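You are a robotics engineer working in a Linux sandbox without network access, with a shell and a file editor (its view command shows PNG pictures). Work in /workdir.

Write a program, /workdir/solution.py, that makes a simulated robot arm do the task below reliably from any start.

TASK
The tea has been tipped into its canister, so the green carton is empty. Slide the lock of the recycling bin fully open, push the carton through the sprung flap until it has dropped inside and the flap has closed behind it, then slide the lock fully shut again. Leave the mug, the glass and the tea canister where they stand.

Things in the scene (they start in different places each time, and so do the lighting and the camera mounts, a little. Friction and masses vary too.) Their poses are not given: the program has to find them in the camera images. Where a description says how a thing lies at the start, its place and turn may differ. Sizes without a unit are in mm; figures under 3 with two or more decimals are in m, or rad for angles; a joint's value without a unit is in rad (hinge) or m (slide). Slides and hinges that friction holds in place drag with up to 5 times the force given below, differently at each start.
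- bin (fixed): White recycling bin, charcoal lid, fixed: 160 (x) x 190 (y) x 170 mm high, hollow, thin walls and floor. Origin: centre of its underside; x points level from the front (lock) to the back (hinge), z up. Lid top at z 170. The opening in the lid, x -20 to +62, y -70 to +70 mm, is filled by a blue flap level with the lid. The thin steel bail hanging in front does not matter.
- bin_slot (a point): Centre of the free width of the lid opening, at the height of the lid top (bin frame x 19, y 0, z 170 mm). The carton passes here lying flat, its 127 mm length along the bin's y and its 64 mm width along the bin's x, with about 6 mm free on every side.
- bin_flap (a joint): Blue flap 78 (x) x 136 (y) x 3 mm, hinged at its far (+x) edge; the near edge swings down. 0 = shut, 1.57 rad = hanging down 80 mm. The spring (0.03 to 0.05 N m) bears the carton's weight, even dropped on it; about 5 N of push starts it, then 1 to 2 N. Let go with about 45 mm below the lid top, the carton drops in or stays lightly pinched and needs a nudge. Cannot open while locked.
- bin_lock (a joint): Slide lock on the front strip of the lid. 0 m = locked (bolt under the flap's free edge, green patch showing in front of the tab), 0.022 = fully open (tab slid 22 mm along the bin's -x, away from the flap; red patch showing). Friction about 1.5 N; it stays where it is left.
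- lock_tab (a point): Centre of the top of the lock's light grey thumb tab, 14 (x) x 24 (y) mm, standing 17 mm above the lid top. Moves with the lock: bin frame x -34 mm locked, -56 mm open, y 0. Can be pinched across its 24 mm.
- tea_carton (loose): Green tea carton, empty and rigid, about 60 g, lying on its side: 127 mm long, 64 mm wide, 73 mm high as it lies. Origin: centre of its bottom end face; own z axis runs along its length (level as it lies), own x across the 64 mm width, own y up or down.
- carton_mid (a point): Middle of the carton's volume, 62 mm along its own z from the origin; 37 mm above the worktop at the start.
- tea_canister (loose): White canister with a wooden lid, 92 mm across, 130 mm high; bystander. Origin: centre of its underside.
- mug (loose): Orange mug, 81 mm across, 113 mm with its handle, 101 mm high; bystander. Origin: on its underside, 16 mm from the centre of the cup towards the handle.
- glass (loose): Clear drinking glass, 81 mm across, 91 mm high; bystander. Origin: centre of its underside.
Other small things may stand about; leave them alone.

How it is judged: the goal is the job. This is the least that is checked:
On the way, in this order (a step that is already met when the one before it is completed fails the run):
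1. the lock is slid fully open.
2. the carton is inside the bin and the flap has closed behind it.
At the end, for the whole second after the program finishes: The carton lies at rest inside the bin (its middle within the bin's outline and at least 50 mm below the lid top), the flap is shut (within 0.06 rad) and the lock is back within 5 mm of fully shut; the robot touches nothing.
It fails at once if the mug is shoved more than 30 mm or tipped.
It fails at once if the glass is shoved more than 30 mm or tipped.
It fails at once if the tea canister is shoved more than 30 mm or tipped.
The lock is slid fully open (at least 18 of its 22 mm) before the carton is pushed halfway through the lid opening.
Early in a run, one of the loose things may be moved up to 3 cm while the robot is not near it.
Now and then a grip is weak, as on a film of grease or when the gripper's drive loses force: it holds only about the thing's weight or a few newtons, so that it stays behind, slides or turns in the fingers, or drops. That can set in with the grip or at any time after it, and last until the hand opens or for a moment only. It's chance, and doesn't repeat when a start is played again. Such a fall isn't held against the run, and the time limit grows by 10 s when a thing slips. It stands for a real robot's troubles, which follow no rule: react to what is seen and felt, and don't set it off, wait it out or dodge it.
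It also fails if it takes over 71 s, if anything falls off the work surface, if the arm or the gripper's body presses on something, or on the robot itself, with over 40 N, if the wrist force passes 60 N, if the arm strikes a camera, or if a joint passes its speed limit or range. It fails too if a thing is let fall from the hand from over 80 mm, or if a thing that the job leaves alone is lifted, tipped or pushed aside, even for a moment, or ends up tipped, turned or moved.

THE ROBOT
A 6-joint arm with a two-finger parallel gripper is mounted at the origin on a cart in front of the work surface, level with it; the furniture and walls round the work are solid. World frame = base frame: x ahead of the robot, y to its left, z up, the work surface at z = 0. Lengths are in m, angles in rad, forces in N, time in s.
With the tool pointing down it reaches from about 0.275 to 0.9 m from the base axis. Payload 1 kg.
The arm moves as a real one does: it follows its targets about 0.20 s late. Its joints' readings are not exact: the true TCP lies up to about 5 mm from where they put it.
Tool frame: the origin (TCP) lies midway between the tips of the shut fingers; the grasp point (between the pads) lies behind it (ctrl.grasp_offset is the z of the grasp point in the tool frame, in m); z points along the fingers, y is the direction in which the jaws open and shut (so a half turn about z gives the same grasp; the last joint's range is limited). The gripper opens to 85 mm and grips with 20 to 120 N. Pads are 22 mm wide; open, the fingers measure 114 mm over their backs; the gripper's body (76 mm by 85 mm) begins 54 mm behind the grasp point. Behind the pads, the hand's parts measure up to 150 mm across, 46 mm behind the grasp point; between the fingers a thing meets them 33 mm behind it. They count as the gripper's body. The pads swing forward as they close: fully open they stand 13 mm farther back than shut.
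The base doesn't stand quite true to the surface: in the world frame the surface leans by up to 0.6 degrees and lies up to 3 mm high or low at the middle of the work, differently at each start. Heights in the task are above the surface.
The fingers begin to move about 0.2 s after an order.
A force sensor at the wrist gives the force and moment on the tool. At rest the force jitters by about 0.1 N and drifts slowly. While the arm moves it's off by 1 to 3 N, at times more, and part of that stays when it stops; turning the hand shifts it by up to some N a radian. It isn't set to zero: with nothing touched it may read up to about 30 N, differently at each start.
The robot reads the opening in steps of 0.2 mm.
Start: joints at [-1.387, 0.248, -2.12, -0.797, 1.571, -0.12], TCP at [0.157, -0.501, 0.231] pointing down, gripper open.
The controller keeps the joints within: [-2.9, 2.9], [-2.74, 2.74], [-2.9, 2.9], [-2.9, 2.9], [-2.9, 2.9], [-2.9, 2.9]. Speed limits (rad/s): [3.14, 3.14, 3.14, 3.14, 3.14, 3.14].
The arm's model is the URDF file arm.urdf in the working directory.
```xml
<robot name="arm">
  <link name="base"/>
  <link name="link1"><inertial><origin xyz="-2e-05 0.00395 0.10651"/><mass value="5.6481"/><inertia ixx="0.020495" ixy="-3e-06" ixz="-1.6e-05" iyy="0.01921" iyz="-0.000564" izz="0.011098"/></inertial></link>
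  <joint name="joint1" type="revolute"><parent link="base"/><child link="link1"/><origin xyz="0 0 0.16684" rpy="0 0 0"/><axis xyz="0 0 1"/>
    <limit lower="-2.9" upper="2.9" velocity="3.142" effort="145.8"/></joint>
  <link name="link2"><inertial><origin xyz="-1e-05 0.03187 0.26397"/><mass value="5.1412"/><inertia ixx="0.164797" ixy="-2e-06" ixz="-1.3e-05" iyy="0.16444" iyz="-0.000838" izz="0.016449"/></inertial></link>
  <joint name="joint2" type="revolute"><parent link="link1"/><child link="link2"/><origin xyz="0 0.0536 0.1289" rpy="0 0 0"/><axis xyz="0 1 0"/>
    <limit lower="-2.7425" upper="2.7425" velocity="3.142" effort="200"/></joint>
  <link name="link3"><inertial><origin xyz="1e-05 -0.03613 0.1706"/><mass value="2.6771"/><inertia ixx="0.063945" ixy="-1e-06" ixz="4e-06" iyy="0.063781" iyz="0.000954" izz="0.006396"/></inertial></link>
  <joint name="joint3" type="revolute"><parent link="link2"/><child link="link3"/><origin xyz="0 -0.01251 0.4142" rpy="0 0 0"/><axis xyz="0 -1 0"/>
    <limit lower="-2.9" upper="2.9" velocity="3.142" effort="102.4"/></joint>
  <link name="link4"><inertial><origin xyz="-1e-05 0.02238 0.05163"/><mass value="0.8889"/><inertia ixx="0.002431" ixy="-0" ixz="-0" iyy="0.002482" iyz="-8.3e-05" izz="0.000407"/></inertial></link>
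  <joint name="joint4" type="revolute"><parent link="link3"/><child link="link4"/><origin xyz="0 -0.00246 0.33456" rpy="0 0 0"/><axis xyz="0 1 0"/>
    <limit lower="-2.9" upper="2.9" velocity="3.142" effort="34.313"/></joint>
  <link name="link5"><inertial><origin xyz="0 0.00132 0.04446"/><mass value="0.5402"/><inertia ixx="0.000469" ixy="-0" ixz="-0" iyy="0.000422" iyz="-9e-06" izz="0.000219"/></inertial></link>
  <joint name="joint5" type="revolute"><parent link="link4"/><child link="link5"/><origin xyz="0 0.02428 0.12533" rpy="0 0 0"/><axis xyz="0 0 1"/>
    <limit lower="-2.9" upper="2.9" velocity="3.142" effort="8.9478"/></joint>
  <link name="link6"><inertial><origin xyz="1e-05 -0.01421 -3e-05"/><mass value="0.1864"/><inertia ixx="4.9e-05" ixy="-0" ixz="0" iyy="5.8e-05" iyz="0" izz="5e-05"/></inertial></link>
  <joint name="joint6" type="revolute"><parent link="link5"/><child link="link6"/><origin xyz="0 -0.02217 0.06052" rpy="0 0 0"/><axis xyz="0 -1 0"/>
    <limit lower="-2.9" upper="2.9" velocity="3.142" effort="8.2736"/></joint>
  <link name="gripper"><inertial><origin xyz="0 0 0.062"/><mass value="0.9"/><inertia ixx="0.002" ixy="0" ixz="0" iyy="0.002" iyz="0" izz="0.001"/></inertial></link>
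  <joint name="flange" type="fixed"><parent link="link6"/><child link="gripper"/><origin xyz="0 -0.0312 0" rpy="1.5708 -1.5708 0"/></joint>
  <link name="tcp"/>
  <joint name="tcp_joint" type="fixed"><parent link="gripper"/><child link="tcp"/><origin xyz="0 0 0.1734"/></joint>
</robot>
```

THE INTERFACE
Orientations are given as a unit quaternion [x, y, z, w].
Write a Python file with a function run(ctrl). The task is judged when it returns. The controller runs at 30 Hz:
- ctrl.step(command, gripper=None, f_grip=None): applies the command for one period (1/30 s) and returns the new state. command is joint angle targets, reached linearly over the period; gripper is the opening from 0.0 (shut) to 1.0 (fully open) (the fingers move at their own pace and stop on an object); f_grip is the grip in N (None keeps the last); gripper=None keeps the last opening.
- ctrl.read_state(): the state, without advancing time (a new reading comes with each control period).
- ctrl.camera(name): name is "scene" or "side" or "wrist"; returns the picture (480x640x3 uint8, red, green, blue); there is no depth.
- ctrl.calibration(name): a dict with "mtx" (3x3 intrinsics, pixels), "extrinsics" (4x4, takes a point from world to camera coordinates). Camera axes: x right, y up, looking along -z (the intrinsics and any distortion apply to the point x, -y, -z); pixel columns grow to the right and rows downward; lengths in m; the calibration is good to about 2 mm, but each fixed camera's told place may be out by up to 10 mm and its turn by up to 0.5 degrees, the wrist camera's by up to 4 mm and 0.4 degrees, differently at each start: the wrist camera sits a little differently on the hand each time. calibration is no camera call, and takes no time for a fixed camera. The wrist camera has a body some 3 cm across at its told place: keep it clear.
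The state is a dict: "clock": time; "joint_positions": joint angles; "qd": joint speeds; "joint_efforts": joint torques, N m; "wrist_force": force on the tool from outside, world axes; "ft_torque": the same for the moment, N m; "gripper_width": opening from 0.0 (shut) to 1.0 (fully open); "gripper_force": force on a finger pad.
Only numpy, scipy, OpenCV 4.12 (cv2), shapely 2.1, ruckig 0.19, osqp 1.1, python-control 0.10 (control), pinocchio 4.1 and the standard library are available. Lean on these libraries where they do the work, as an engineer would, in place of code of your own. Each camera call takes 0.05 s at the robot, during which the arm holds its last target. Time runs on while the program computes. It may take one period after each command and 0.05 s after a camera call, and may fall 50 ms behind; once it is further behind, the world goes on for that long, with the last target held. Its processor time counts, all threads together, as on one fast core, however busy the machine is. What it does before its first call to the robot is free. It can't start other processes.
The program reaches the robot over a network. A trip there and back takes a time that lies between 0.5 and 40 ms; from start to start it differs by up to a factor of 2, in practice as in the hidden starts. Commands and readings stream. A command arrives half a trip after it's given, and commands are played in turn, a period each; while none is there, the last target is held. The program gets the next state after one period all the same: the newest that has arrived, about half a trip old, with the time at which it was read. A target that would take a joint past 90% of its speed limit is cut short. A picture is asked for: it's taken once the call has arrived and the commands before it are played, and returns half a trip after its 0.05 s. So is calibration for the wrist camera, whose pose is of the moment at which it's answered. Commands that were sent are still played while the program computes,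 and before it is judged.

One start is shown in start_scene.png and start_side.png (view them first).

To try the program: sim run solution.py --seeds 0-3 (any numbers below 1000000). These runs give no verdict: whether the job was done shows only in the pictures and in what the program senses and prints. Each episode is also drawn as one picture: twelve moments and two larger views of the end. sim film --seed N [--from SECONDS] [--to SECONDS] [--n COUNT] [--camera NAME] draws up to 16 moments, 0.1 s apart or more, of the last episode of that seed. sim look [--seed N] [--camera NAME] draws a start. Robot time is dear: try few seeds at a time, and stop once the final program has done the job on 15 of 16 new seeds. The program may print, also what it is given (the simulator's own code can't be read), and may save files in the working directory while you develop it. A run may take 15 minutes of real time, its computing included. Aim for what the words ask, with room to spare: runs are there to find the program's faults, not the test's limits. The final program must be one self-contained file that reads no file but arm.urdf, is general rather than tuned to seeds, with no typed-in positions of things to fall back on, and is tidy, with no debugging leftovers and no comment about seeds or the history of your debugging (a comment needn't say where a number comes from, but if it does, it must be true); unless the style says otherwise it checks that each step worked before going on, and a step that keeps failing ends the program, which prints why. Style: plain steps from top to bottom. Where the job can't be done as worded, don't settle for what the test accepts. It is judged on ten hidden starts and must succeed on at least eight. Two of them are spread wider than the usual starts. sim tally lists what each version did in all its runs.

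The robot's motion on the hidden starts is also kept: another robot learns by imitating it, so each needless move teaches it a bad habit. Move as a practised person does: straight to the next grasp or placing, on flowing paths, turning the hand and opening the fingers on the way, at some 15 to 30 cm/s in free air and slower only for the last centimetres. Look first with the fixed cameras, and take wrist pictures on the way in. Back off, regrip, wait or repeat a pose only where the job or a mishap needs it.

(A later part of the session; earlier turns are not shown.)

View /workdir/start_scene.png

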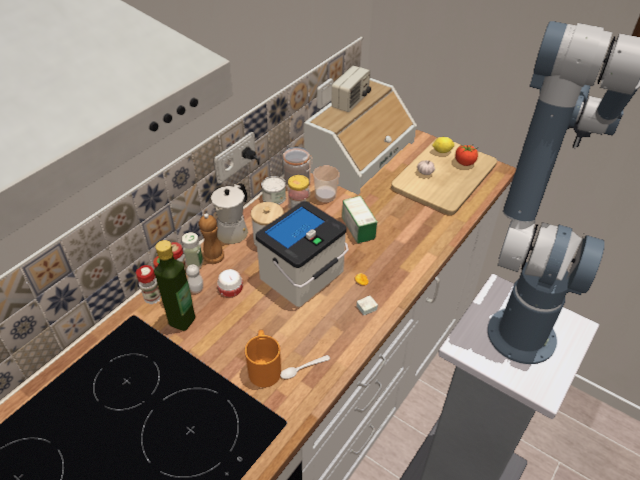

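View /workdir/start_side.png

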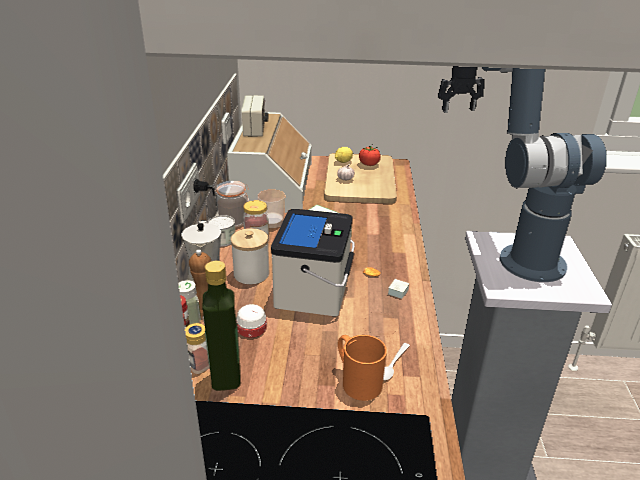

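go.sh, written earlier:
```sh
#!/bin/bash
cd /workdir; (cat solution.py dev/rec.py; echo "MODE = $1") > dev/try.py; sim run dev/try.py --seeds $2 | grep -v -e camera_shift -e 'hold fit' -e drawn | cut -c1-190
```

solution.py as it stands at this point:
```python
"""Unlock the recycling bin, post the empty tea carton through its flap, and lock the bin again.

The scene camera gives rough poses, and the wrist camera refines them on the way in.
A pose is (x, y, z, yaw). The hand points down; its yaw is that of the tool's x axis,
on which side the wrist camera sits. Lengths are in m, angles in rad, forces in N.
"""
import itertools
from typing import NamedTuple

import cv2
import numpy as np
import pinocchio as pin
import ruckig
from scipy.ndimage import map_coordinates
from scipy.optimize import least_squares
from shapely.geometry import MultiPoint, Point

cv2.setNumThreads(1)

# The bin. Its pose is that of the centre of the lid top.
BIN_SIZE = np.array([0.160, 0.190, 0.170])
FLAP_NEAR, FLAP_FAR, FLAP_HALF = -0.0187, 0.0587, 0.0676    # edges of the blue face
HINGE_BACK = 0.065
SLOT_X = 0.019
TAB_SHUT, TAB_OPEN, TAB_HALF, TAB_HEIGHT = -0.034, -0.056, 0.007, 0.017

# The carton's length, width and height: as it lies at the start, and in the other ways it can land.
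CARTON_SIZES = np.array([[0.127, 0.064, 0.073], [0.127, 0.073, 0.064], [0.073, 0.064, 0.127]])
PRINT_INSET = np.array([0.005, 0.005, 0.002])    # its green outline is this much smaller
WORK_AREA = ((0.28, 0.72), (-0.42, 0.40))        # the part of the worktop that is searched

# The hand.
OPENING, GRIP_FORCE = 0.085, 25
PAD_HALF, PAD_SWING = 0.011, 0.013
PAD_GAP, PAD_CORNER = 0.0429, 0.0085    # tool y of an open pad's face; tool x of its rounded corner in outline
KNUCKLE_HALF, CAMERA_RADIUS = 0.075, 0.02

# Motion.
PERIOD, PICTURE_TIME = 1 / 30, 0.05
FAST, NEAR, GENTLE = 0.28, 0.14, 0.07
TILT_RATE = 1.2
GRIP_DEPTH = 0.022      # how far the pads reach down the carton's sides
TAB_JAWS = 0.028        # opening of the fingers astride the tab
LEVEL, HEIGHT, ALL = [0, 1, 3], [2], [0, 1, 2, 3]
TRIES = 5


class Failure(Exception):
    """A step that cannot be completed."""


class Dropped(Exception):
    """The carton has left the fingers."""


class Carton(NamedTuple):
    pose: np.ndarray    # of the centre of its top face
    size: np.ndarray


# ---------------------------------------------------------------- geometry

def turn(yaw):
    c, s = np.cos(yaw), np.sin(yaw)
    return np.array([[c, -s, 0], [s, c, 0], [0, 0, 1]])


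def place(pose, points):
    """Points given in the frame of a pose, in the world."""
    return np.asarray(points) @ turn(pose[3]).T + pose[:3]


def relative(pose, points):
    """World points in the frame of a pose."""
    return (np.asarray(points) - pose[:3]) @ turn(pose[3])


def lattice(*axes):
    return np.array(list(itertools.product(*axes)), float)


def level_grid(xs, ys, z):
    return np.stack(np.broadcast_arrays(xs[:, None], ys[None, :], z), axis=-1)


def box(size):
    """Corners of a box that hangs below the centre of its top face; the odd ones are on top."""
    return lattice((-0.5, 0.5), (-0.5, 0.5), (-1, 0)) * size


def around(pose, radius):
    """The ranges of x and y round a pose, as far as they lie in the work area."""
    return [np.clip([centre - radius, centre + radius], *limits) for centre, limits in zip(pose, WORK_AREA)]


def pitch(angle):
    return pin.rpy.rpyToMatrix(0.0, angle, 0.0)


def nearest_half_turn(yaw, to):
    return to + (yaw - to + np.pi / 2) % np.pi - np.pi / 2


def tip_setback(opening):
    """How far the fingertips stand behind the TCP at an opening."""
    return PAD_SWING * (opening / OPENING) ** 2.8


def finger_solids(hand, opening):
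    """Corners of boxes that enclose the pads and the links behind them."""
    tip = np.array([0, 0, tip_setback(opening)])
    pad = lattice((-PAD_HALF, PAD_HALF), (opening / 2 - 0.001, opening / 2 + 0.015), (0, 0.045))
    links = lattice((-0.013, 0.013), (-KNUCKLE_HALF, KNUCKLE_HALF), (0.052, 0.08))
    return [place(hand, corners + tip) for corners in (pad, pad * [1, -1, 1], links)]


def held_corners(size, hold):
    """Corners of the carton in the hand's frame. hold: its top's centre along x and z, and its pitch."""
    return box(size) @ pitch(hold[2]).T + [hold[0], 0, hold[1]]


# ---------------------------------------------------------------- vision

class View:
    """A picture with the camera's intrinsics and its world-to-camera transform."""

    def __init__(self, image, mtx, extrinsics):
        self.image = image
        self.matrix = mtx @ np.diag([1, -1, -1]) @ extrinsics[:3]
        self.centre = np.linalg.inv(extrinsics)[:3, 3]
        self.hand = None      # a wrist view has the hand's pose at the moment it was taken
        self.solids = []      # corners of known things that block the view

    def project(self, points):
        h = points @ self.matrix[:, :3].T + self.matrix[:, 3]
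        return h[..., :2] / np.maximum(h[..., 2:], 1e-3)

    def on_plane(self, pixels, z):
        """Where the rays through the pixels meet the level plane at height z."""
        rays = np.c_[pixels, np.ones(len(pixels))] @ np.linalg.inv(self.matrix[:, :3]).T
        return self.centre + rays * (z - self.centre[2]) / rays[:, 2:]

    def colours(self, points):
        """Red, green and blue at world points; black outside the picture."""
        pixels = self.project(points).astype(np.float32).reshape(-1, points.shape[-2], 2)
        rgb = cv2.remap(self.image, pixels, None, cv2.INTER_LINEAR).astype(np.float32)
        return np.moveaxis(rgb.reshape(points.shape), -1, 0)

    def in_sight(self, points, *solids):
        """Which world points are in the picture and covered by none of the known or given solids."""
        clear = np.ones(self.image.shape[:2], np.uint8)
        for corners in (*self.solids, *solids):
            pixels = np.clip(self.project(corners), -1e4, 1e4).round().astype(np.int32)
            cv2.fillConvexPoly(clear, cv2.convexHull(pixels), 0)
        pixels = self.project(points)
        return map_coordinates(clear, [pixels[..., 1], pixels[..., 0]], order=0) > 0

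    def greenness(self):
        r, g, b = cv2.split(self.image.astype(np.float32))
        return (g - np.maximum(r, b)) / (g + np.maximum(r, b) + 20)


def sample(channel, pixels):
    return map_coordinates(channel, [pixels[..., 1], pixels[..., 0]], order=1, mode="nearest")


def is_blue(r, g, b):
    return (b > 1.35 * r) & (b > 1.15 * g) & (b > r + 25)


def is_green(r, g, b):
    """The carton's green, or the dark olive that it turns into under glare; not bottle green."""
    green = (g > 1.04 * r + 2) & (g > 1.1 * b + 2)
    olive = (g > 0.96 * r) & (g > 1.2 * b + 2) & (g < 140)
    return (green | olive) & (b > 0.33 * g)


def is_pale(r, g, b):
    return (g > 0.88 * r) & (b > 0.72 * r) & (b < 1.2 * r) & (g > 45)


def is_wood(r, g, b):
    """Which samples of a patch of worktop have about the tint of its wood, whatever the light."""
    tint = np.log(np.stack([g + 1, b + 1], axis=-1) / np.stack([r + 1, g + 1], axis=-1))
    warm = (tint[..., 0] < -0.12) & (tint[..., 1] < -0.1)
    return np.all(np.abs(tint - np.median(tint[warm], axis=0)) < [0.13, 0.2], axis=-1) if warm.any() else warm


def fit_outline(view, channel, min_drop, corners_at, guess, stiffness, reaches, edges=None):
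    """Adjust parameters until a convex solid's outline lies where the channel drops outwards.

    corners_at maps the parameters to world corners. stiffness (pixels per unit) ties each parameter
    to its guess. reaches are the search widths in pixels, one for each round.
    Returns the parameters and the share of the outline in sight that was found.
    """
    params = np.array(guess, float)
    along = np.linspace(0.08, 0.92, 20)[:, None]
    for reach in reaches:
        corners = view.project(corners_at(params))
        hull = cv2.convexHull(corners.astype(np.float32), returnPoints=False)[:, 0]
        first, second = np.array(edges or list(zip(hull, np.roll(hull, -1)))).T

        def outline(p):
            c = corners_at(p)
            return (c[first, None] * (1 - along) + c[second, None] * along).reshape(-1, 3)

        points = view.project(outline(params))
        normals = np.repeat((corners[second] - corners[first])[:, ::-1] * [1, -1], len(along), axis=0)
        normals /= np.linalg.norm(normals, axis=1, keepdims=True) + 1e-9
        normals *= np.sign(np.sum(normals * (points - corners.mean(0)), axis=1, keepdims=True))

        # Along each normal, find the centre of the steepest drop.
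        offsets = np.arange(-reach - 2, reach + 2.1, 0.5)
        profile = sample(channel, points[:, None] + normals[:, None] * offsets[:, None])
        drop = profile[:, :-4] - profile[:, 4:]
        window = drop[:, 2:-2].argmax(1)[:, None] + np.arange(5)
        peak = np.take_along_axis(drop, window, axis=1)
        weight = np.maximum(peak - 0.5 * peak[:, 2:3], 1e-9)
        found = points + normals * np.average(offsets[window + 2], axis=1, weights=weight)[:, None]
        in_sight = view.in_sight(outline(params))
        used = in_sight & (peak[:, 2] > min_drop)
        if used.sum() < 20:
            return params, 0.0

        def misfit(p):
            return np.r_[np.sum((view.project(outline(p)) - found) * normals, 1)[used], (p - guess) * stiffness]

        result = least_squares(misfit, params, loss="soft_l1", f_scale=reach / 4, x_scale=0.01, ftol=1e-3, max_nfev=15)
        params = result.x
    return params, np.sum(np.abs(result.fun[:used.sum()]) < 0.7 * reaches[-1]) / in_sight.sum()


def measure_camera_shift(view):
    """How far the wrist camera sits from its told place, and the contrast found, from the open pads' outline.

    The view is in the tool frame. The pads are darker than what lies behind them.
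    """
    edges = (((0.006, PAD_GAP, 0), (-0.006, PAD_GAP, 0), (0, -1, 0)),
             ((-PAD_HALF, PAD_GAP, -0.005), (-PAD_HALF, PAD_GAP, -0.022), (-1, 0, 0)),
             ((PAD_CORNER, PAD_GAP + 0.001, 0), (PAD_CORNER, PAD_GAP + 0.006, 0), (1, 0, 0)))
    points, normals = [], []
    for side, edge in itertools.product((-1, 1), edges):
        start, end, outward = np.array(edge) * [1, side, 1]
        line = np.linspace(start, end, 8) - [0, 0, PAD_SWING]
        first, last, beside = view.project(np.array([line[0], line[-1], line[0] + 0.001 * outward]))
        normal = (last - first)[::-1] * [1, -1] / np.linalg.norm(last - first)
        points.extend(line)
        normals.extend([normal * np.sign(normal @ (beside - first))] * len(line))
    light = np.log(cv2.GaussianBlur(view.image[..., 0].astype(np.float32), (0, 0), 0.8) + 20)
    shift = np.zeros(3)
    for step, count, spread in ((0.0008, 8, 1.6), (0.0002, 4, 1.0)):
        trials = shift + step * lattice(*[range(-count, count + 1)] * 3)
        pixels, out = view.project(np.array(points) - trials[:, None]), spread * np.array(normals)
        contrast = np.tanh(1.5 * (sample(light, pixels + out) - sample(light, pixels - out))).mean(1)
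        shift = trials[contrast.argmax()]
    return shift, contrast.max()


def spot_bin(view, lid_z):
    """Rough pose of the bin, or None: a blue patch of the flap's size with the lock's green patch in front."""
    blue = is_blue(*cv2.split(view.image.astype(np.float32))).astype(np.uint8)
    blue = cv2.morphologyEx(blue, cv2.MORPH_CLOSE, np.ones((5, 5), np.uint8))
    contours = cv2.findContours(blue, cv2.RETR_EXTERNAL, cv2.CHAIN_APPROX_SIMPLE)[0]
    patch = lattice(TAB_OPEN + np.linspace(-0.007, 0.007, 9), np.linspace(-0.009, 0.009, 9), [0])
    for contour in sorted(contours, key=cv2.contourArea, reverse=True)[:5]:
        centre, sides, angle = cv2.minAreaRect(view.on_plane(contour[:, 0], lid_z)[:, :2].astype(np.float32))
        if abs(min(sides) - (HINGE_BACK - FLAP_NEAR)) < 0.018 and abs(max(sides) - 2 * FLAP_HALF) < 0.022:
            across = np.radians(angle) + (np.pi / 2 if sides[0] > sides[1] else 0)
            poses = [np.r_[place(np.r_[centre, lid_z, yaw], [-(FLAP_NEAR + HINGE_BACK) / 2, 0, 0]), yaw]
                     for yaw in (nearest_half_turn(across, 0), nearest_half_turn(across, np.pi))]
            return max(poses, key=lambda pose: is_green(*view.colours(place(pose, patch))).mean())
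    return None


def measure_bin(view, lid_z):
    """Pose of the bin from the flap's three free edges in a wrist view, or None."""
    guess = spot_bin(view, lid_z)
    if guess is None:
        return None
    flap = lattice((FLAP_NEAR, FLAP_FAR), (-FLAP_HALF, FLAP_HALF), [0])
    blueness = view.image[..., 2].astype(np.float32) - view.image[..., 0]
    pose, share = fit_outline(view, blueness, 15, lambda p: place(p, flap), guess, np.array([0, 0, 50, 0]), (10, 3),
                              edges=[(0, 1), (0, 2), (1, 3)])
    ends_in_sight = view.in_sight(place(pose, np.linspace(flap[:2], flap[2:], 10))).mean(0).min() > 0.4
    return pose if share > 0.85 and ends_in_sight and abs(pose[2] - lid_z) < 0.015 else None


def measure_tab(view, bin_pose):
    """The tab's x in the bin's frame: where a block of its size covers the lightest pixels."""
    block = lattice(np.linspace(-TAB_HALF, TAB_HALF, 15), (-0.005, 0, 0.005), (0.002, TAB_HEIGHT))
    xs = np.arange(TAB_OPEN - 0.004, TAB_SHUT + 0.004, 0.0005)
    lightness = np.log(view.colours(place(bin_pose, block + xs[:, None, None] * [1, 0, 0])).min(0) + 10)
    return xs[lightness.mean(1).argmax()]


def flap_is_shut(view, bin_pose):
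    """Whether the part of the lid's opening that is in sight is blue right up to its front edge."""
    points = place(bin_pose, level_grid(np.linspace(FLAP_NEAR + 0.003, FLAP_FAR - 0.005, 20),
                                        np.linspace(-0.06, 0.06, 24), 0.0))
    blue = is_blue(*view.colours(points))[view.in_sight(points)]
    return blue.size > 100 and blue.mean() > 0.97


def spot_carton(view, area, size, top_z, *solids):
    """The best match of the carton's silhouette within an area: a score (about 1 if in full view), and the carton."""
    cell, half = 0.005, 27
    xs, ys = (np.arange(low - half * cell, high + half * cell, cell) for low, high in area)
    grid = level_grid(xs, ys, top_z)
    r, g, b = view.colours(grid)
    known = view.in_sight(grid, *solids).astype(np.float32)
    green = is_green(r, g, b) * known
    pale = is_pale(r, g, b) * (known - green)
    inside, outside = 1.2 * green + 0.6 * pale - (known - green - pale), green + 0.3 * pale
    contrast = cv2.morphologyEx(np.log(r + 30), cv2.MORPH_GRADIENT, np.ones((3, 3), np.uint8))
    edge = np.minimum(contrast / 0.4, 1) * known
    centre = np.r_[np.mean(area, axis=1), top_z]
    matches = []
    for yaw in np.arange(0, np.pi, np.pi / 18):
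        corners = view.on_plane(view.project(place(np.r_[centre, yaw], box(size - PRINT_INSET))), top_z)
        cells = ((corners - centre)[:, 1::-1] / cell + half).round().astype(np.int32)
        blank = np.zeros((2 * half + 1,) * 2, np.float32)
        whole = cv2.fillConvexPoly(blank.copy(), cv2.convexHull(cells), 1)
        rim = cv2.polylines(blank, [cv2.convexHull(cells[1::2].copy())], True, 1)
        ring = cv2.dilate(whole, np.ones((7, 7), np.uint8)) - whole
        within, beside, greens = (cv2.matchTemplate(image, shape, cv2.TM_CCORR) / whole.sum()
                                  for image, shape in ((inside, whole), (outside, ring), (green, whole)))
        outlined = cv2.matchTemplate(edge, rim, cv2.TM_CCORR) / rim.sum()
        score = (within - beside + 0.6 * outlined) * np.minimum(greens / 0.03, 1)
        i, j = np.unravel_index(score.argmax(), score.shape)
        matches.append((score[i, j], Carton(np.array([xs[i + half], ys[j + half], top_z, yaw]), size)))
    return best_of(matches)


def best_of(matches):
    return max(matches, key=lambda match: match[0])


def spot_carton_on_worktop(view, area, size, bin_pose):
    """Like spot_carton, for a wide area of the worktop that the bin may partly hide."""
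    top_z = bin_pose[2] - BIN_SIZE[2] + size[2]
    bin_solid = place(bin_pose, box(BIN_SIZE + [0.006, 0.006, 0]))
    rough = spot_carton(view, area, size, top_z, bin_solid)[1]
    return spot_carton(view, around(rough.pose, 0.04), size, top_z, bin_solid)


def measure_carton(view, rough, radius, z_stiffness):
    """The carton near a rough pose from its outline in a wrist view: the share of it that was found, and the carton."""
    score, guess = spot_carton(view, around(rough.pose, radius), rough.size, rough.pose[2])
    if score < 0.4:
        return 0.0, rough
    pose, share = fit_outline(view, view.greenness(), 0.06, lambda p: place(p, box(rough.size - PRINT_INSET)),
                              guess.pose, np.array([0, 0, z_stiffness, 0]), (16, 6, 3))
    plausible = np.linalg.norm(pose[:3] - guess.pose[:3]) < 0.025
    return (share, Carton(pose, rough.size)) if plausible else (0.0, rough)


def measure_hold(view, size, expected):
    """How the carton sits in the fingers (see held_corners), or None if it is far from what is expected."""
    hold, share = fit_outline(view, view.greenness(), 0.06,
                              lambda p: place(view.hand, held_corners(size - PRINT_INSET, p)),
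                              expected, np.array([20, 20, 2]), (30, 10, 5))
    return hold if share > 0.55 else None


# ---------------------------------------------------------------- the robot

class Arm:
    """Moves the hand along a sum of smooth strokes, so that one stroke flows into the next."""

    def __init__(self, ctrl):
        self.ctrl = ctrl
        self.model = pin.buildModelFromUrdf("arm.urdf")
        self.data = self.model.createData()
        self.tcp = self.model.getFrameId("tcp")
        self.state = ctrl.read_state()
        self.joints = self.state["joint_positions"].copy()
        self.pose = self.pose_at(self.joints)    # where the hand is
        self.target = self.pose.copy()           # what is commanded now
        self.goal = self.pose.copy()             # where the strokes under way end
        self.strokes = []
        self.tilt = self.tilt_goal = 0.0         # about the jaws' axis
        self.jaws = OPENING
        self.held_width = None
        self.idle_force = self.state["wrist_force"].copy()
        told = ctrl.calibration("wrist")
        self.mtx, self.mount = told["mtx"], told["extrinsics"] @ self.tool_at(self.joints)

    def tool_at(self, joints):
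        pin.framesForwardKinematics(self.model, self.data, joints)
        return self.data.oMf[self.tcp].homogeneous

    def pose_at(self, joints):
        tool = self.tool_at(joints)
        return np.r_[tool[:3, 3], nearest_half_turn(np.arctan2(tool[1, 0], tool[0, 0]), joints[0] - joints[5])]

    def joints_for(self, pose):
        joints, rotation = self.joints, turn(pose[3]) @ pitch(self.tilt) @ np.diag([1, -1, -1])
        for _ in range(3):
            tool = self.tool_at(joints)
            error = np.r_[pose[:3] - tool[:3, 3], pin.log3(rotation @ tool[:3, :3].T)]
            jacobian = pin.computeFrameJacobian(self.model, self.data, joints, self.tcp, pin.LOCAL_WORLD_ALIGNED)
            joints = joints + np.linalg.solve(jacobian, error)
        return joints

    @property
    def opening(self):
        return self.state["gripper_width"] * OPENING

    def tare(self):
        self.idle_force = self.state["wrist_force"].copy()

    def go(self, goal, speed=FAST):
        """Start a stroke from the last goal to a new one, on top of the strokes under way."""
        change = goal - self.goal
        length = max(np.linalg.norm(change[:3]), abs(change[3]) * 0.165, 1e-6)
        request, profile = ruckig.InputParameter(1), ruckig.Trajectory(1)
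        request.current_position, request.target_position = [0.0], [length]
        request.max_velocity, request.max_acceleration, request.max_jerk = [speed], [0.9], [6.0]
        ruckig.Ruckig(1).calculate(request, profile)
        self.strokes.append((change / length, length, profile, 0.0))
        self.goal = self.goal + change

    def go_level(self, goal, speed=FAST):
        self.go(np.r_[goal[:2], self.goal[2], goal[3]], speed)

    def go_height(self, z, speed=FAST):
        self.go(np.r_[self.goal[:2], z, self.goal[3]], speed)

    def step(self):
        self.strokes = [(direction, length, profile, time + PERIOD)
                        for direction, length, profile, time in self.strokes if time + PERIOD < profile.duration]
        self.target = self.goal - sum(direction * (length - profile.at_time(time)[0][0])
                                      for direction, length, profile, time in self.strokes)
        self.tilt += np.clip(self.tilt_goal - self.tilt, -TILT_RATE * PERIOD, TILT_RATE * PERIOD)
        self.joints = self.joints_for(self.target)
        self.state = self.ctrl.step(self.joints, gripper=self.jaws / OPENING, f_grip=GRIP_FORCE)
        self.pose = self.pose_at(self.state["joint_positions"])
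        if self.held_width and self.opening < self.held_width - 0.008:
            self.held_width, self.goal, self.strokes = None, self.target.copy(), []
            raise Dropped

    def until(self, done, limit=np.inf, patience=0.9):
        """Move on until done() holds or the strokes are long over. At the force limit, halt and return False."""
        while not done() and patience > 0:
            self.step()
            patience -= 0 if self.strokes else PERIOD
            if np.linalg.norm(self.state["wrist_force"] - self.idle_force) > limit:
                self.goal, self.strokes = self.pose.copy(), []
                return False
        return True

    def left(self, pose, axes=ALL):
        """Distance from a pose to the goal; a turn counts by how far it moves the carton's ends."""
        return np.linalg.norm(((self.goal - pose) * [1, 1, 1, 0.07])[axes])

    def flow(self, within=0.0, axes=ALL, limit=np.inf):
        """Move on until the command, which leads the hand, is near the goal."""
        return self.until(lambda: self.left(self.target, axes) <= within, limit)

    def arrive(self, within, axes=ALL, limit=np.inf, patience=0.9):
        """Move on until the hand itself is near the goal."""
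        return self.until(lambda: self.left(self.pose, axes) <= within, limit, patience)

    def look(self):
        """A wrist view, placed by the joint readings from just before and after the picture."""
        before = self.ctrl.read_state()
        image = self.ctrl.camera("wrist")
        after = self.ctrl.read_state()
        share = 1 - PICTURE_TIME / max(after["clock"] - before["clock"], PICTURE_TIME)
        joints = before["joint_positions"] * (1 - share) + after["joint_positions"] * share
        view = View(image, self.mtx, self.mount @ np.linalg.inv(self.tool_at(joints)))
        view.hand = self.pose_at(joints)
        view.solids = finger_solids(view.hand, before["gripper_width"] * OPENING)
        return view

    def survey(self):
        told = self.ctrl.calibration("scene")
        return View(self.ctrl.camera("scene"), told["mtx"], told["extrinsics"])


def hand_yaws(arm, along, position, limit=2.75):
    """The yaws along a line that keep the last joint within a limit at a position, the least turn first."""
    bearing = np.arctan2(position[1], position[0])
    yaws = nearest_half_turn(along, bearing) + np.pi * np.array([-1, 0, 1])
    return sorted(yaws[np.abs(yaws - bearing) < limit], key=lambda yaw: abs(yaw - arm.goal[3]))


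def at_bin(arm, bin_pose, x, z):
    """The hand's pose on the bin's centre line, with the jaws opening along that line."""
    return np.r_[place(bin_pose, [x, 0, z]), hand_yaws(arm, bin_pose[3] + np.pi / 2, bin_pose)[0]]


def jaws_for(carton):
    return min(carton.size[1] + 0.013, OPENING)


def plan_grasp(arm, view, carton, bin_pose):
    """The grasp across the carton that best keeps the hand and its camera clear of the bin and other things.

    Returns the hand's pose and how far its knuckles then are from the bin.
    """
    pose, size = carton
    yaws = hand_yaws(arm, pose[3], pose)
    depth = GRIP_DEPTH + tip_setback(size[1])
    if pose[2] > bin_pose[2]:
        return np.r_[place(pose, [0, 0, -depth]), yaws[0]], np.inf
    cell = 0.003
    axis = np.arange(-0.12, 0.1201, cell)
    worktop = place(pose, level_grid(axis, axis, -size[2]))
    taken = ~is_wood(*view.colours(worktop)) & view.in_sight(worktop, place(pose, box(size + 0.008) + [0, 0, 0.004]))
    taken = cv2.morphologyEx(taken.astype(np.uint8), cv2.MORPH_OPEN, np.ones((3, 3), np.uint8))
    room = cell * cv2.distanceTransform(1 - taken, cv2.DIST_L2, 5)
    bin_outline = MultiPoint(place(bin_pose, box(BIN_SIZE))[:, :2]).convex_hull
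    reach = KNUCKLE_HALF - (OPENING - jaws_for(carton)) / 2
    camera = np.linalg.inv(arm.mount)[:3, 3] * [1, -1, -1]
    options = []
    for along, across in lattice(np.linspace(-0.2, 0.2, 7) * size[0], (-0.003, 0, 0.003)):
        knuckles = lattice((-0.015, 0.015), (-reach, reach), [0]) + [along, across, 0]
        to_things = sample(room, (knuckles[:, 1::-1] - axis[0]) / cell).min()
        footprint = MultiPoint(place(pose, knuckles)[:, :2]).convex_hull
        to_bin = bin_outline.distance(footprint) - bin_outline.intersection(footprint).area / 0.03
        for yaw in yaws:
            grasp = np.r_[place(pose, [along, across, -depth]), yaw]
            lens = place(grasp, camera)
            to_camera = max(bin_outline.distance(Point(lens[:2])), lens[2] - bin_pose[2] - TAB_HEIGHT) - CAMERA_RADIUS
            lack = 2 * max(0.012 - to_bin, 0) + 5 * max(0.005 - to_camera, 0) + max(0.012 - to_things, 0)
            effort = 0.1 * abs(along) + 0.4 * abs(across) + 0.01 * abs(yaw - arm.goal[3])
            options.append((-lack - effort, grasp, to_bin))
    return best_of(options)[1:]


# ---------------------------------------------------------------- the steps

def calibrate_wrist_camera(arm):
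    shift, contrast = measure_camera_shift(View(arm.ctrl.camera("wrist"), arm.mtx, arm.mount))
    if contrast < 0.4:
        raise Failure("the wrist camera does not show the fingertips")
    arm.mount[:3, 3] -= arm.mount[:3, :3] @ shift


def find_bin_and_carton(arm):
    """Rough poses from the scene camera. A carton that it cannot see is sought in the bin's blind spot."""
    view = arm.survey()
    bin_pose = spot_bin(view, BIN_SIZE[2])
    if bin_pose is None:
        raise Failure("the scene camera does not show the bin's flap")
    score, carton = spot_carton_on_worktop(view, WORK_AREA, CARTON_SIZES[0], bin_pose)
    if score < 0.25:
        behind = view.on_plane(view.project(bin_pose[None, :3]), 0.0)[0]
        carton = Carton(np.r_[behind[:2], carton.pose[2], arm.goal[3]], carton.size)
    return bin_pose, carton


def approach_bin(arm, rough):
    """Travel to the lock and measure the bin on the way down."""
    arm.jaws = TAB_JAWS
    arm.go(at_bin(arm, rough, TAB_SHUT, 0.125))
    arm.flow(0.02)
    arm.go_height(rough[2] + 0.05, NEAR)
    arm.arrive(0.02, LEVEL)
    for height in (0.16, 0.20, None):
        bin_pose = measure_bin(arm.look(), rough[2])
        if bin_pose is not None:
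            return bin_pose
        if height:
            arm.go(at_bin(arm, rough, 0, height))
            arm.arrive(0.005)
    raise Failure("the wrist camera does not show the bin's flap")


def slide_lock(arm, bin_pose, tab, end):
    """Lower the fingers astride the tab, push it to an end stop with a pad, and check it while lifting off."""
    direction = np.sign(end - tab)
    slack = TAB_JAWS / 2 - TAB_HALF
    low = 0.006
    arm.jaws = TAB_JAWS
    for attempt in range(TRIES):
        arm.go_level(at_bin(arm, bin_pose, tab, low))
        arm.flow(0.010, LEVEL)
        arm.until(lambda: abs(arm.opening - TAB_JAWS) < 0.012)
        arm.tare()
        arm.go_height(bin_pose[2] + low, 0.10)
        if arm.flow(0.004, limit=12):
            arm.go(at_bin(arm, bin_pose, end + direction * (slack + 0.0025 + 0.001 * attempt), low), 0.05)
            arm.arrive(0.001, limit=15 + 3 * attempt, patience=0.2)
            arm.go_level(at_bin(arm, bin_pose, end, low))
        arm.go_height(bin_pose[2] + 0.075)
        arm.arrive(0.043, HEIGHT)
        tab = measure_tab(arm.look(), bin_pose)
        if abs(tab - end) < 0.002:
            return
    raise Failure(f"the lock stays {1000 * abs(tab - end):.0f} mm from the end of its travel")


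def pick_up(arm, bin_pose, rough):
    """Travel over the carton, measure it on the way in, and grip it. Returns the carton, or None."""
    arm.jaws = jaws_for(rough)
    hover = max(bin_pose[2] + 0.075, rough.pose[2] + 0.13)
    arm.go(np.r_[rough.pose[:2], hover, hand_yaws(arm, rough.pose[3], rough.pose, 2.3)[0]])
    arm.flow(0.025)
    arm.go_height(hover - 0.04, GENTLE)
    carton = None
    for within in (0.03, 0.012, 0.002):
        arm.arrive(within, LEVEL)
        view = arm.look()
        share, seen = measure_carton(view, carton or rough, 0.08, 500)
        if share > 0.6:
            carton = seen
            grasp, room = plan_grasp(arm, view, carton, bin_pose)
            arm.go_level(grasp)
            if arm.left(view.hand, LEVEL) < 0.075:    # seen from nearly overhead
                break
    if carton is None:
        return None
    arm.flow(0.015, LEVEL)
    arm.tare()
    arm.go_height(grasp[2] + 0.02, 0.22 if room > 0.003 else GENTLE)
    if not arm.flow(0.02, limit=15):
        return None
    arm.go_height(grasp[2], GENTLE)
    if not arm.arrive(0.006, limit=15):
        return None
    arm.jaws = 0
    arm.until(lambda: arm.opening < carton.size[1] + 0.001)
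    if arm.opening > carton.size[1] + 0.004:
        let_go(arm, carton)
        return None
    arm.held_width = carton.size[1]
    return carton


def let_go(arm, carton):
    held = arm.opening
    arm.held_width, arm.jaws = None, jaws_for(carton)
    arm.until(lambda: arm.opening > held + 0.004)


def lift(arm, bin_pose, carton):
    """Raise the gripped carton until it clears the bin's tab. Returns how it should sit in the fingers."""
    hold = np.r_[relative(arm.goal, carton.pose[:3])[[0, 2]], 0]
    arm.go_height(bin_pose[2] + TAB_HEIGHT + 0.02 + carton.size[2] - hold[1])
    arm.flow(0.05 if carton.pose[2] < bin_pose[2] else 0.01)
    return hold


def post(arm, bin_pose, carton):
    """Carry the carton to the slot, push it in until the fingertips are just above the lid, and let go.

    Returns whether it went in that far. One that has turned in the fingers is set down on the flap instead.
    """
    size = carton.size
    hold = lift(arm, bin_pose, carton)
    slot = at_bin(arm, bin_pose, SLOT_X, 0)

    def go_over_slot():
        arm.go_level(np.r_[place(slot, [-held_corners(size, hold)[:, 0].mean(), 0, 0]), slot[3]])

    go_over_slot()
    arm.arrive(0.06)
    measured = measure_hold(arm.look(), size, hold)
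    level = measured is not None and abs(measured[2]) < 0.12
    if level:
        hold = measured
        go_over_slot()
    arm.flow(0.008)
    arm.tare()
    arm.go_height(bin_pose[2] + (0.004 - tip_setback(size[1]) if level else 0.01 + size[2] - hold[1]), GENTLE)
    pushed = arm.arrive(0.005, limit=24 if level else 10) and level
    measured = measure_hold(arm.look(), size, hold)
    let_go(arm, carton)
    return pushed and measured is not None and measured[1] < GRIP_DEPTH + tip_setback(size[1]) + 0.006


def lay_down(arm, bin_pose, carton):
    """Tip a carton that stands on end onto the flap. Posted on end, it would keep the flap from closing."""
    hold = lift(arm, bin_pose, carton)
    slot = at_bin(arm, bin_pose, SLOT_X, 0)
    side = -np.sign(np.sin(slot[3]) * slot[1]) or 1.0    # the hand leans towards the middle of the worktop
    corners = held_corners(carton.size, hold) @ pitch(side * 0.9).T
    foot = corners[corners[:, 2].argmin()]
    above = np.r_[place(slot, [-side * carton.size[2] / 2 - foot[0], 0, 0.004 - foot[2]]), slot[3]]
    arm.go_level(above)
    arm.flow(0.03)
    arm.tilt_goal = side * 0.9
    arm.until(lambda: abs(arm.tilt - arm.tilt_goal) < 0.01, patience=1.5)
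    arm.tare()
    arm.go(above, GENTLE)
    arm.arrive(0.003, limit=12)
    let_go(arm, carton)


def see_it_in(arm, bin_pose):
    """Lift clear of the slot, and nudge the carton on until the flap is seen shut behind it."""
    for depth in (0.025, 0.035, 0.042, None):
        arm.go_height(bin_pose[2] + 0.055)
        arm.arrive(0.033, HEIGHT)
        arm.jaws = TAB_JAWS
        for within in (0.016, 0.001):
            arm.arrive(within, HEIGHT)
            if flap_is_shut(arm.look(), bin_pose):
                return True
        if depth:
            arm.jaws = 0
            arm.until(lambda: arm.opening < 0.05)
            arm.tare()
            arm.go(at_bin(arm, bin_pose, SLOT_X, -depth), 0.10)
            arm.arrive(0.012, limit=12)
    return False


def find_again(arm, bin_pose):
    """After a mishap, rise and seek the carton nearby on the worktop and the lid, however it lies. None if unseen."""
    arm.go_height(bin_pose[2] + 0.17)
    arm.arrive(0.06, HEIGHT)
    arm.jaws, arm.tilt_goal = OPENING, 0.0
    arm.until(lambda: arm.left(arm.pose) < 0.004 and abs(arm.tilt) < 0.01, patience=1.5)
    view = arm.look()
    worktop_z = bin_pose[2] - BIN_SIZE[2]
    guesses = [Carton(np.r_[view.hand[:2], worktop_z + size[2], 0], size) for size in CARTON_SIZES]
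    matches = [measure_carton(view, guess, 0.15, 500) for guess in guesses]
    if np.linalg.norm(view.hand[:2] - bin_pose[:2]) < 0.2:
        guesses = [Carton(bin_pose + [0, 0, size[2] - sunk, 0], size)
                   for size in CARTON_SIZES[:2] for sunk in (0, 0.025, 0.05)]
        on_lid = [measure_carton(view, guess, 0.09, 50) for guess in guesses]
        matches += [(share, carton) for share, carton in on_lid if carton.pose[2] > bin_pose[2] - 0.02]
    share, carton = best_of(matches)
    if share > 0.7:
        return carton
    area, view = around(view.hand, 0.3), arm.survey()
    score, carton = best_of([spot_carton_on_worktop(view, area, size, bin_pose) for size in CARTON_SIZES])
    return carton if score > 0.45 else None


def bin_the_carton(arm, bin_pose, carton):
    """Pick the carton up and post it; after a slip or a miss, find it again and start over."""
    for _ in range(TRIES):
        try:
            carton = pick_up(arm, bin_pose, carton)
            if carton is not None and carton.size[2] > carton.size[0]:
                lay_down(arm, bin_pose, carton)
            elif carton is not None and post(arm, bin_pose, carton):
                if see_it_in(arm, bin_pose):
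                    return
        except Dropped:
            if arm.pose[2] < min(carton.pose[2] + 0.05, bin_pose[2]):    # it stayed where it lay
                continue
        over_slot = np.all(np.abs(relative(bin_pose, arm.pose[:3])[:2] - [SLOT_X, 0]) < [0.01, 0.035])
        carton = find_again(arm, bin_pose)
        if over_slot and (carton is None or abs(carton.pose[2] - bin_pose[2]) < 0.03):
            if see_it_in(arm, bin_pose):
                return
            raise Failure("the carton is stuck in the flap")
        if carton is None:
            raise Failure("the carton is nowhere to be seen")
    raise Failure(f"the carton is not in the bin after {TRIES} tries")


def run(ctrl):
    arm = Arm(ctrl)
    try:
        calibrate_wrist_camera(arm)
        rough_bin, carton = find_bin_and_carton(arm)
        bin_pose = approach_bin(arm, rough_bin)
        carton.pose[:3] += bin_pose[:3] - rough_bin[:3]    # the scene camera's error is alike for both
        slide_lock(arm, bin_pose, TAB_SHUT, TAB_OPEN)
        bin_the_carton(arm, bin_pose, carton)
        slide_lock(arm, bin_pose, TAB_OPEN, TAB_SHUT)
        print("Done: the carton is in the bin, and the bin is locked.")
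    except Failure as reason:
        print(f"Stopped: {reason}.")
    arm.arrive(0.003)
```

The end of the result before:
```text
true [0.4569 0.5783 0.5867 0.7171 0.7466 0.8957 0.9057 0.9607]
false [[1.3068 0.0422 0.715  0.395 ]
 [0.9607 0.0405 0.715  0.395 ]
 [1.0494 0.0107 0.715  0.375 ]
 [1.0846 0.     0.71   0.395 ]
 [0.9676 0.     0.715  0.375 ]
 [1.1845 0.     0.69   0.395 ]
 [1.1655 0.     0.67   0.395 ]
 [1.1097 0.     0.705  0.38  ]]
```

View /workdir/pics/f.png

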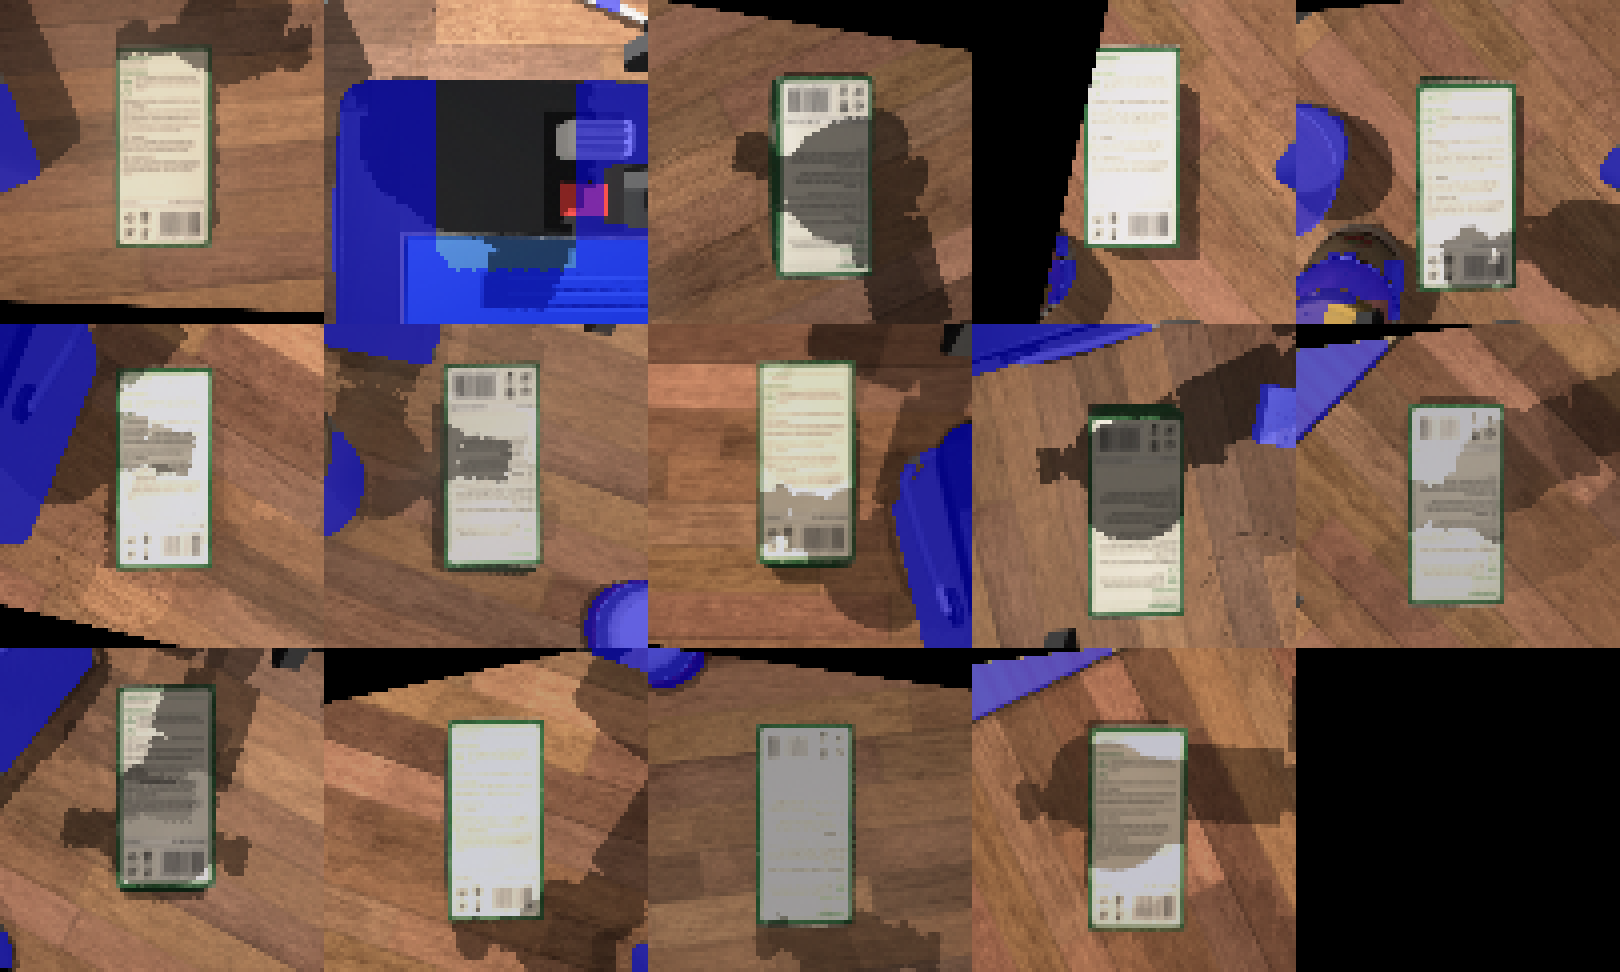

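```bash
cd /workdir; python3 - <<'E'
s=open('solution.py').read()
def rep(a,b):
    global s
    assert s.count(a)==1,a
    s=s.replace(a,b)
rep("high + half * cell, cell) for","high + (half + 1) * cell, cell) for")
rep("if score < 0.25:","if score < MIN_SCORE:")
rep("if score > 0.45 else","if score > MIN_SCORE else")
rep("# The hand.\n","# The hand.\n".replace("# The hand.\n","# The hand.\n"))
rep("that is searched\n","that is searched\nMIN_SCORE = 0.25                                 # of a match in the scene view, where the bin may hide most of it\n")
open('solution.py','w').write(s)
E
dev/go.sh "'stay'" 3; dev/go.sh "'carry'" 4;  dev/go.sh "'late'" 5; dev/go.sh "'slot'" 6; dev/go.sh "'lift'" 9
```

```text
seed 3: ran (11.62 s, 0.28 s of it while the program computed)
  peaks (forces smoothed over 0.04 s; joint_speed as a share of its limit): {'wrist_N': 18.61, 'joint_speed': 0.3}
  printed:
     0.11 find_bin_and_carton (([ 0.5309, -0.0178,  0.17  ,  0.0569]), Carton(pose=([0.465 , 0.2   , 0.073 , 1.3963]), size=([0.127, 0.064, 0.073])))
     2.69 measure_bin [ 0.5277 -0.0255  0.1676  0.0443]
     4.88 measure_tab -0.056499999999999995
     6.07 measure_carton ((0.9916666666666667), Carton(pose=([0.489 , 0.1808, 0.0719, 1.321 ]), size=([0.127, 0.064, 0.073])))
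     6.07 plan_grasp (([ 0.489 ,  0.1808,  0.044 , -1.8206]), 0.07784669380991678)
     8.00 forced slip stay
    10.05 measure_carton ((0.9916666666666667), Carton(pose=([0.4901, 0.1802, 0.0742, 1.3133]), size=([0.127, 0.064, 0.073])))
    Traceback (most recent call last):
      File "/workdir/dev/try.py", line 815, in run
        try: _run(C())
             ~~~~^^^^^
      File "/workdir/dev/try.py", line 767, in run
        bin_the_carton(arm, bin_pose, carton)
        ~~~~~~~~~~~~~~^^^^^^^^^^^^^^^^^^^^^^^
      File "/workdir/dev/try.py", line 749, in bin_the_carton
        carton = find_again(arm, bin_pose)
      File "/workdir/dev/try.py", line 805, in w
        r = fn(*a, **k)
      File "/workdir/dev/try.py", line 726, in find_again
        matches += [(share, carton) for share, carton in on_lid if carton.pose[2] > bin_pose[2] - 0.02]
                                        ^^^^^^^^^^^^^
    TypeError: cannot unpack non-iterable NoneType object
    
    data/r_20950482.pkl
1 run
seed 4: ran (12.95 s, 0.26 s of it while the program computed)
  peaks (forces smoothed over 0.04 s; joint_speed as a share of its limit): {'wrist_N': 14.55, 'joint_speed': 0.32}
  printed:
     0.11 find_bin_and_carton (([ 0.5117,  0.1338,  0.17  , -0.2793]), Carton(pose=([ 0.48  , -0.19  ,  0.073 ,  0.8727]), size=([0.127, 0.064, 0.073])))
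     3.17 measure_bin [ 0.5153  0.1331  0.173  -0.3058]
     5.32 measure_tab -0.056999999999999995
     6.93 measure_carton ((1.0), Carton(pose=([ 0.4957, -0.1958,  0.0795,  0.7678]), size=([0.127, 0.064, 0.073])))
     6.93 plan_grasp (([ 0.4957, -0.1958,  0.0516, -2.3738]), 0.17746080047955973)
     9.77 forced slip carry
    11.39 measure_carton ((0.780952380952381), Carton(pose=([ 0.4071, -0.0238,  0.0757,  1.5391]), size=([0.127, 0.064, 0.073])))
    11.39 measure_carton ((0.9719626168224299), Carton(pose=([ 0.4107, -0.0231,  0.0722,  1.5369]), size=([0.127, 0.073, 0.064])))
    Traceback (most recent call last):
      File "/workdir/dev/try.py", line 815, in run
        try: _run(C())
             ~~~~^^^^^
      File "/workdir/dev/try.py", line 767, in run
        bin_the_carton(arm, bin_pose, carton)
        ~~~~~~~~~~~~~~^^^^^^^^^^^^^^^^^^^^^^^
      File "/workdir/dev/try.py", line 749, in bin_the_carton
        carton = find_again(arm, bin_pose)
      File "/workdir/dev/try.py", line 805, in w
        r = fn(*a, **k)
      File "/workdir/dev/try.py", line 726, in find_again
        matches += [(share, carton) for share, carton in on_lid if carton.pose[2] > bin_pose[2] - 0.02]
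                                        ^^^^^^^^^^^^^
    TypeError: cannot unpack non-iterable NoneType object
    
    data/r_20974992.pkl
1 run
seed 5: ran (13.49 s, 0.38 s of it while the program computed)
  peaks (forces smoothed over 0.04 s; joint_speed as a share of its limit): {'wrist_N': 17.14, 'joint_speed': 0.71}
  printed:
     0.11 find_bin_and_carton (([0.5327, 0.1615, 0.17  , 0.2801]), Carton(pose=([ 0.45  , -0.095 ,  0.073 ,  0.3491]), size=([0.127, 0.064, 0.073])))
     3.23 measure_bin [0.5281 0.1583 0.17   0.259 ]
     5.38 measure_tab -0.056499999999999995
     6.77 measure_carton ((1.0), Carton(pose=([ 0.4197, -0.0844,  0.0722,  0.306 ]), size=([0.127, 0.064, 0.073])))
     6.77 plan_grasp (([ 0.4197, -0.0844,  0.0444,  0.306 ]), 0.0853710436861982)
    10.25 forced slip late
    10.77 measure_hold None
    11.91 measure_carton ((0.6176470588235294), Carton(pose=([0.5626, 0.0417, 0.055 , 2.2236]), size=([0.127, 0.073, 0.064])))
    11.96 measure_carton ((0.956989247311828), Carton(pose=([0.5073, 0.0921, 0.2443, 0.7027]), size=([0.127, 0.064, 0.073])))
    12.11 measure_carton ((0.7608695652173914), Carton(pose=([0.5092, 0.0886, 0.2419, 0.7171]), size=([0.127, 0.073, 0.064])))
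    12.11 measure_carton ((0.8020833333333334), Carton(pose=([0.5103, 0.0865, 0.2258, 0.6833]), size=([0.127, 0.073, 0.064])))
    12.19 measure_carton ((0.5959595959595959), Carton(pose=([0.5127, 0.0816, 0.2068, 0.6996]), size=([0.127, 0.073, 0.064])))
    Traceback (most recent call last):
      File "/workdir/dev/try.py", line 815, in run
        try: _run(C())
             ~~~~^^^^^
      File "/workdir/dev/try.py", line 767, in run
        bin_the_carton(arm, bin_pose, carton)
        ~~~~~~~~~~~~~~^^^^^^^^^^^^^^^^^^^^^^^
      File "/workdir/dev/try.py", line 749, in bin_the_carton
        carton = find_again(arm, bin_pose)
      File "/workdir/dev/try.py", line 805, in w
        r = fn(*a, **k)
      File "/workdir/dev/try.py", line 726, in find_again
        matches += [(share, carton) for share, carton in on_lid if carton.pose[2] > bin_pose[2] - 0.02]
                                        ^^^^^^^^^^^^^
    TypeError: cannot unpack non-iterable NoneType object
    
    data/r_21002051.pkl
1 run
seed 6: ran (17.35 s, 0.12 s of it while the program computed)
  peaks (forces smoothed over 0.04 s; joint_speed as a share of its limit): {'wrist_N': 14.02, 'joint_speed': 0.24}
  printed:
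     0.17 find_bin_and_carton (([ 0.4901, -0.052 ,  0.17  ,  0.2564]), Carton(pose=([0.55  , 0.235 , 0.073 , 2.9671]), size=([0.127, 0.064, 0.073])))
     2.56 measure_bin [ 0.4771 -0.0546  0.1731  0.243 ]
     4.88 measure_tab -0.056999999999999995
     6.42 measure_carton ((1.0), Carton(pose=([0.5647, 0.2251, 0.0782, 3.003 ]), size=([0.127, 0.064, 0.073])))
     6.47 plan_grasp (([ 0.5647,  0.2251,  0.0503, -0.1386]), 0.10021782381423568)
    10.47 measure_hold [0.0003 0.0242 0.0158]
    10.87 forced slip slot
    12.02 measure_hold [0.0001 0.0276 0.0124]
    12.28 post True
    12.97 flap_is_shut True
    15.72 measure_tab -0.034499999999999975
    Done: the carton is in the bin, and the bin is locked.
    data/r_21038681.pkl
1 run
seed 9: ran (12.66 s, 0.11 s of it while the program computed)
  peaks (forces smoothed over 0.04 s; joint_speed as a share of its limit): {'wrist_N': 12.72, 'joint_speed': 0.32}
  printed:
     0.16 find_bin_and_carton (([ 0.4931,  0.2245,  0.17  , -0.1658]), Carton(pose=([ 0.57  , -0.03  ,  0.073 ,  1.9199]), size=([0.127, 0.064, 0.073])))
     3.44 measure_bin [ 0.503   0.2108  0.1683 -0.1787]
     5.83 measure_tab -0.056499999999999995
     7.32 measure_carton ((1.0), Carton(pose=([ 0.5972, -0.041 ,  0.0751,  1.9443]), size=([0.127, 0.064, 0.073])))
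     7.32 plan_grasp (([ 0.5972, -0.041 ,  0.0472, -1.1972]), 0.13105947468330945)
     9.72 forced slip lift
    11.30 measure_carton ((0.8070175438596491), Carton(pose=([ 0.5529, -0.0602,  0.075 ,  1.3179]), size=([0.127, 0.064, 0.073])))
    11.30 measure_carton ((0.6724137931034483), Carton(pose=([ 0.5469, -0.0584,  0.0788,  1.3363]), size=([0.127, 0.073, 0.064])))
    Traceback (most recent call last):
      File "/workdir/dev/try.py", line 815, in run
        try: _run(C())
             ~~~~^^^^^
      File "/workdir/dev/try.py", line 767, in run
        bin_the_carton(arm, bin_pose, carton)
        ~~~~~~~~~~~~~~^^^^^^^^^^^^^^^^^^^^^^^
      File "/workdir/dev/try.py", line 749, in bin_the_carton
        carton = find_again(arm, bin_pose)
      File "/workdir/dev/try.py", line 805, in w
        r = fn(*a, **k)
      File "/workdir/dev/try.py", line 727, in find_again
        share, carton = best_of(matches)
                        ~~~~~~~^^^^^^^^^
      File "/workdir/dev/try.py", line 336, in best_of
        return max(matches, key=lambda match: match[0])
      File "/workdir/dev/try.py", line 336, in <lambda>
        return max(matches, key=lambda match: match[0])
                                              ~~~~~^^^
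    TypeError: 'NoneType' object is not subscriptable
    
    data/r_21074433.pkl
1 run
```

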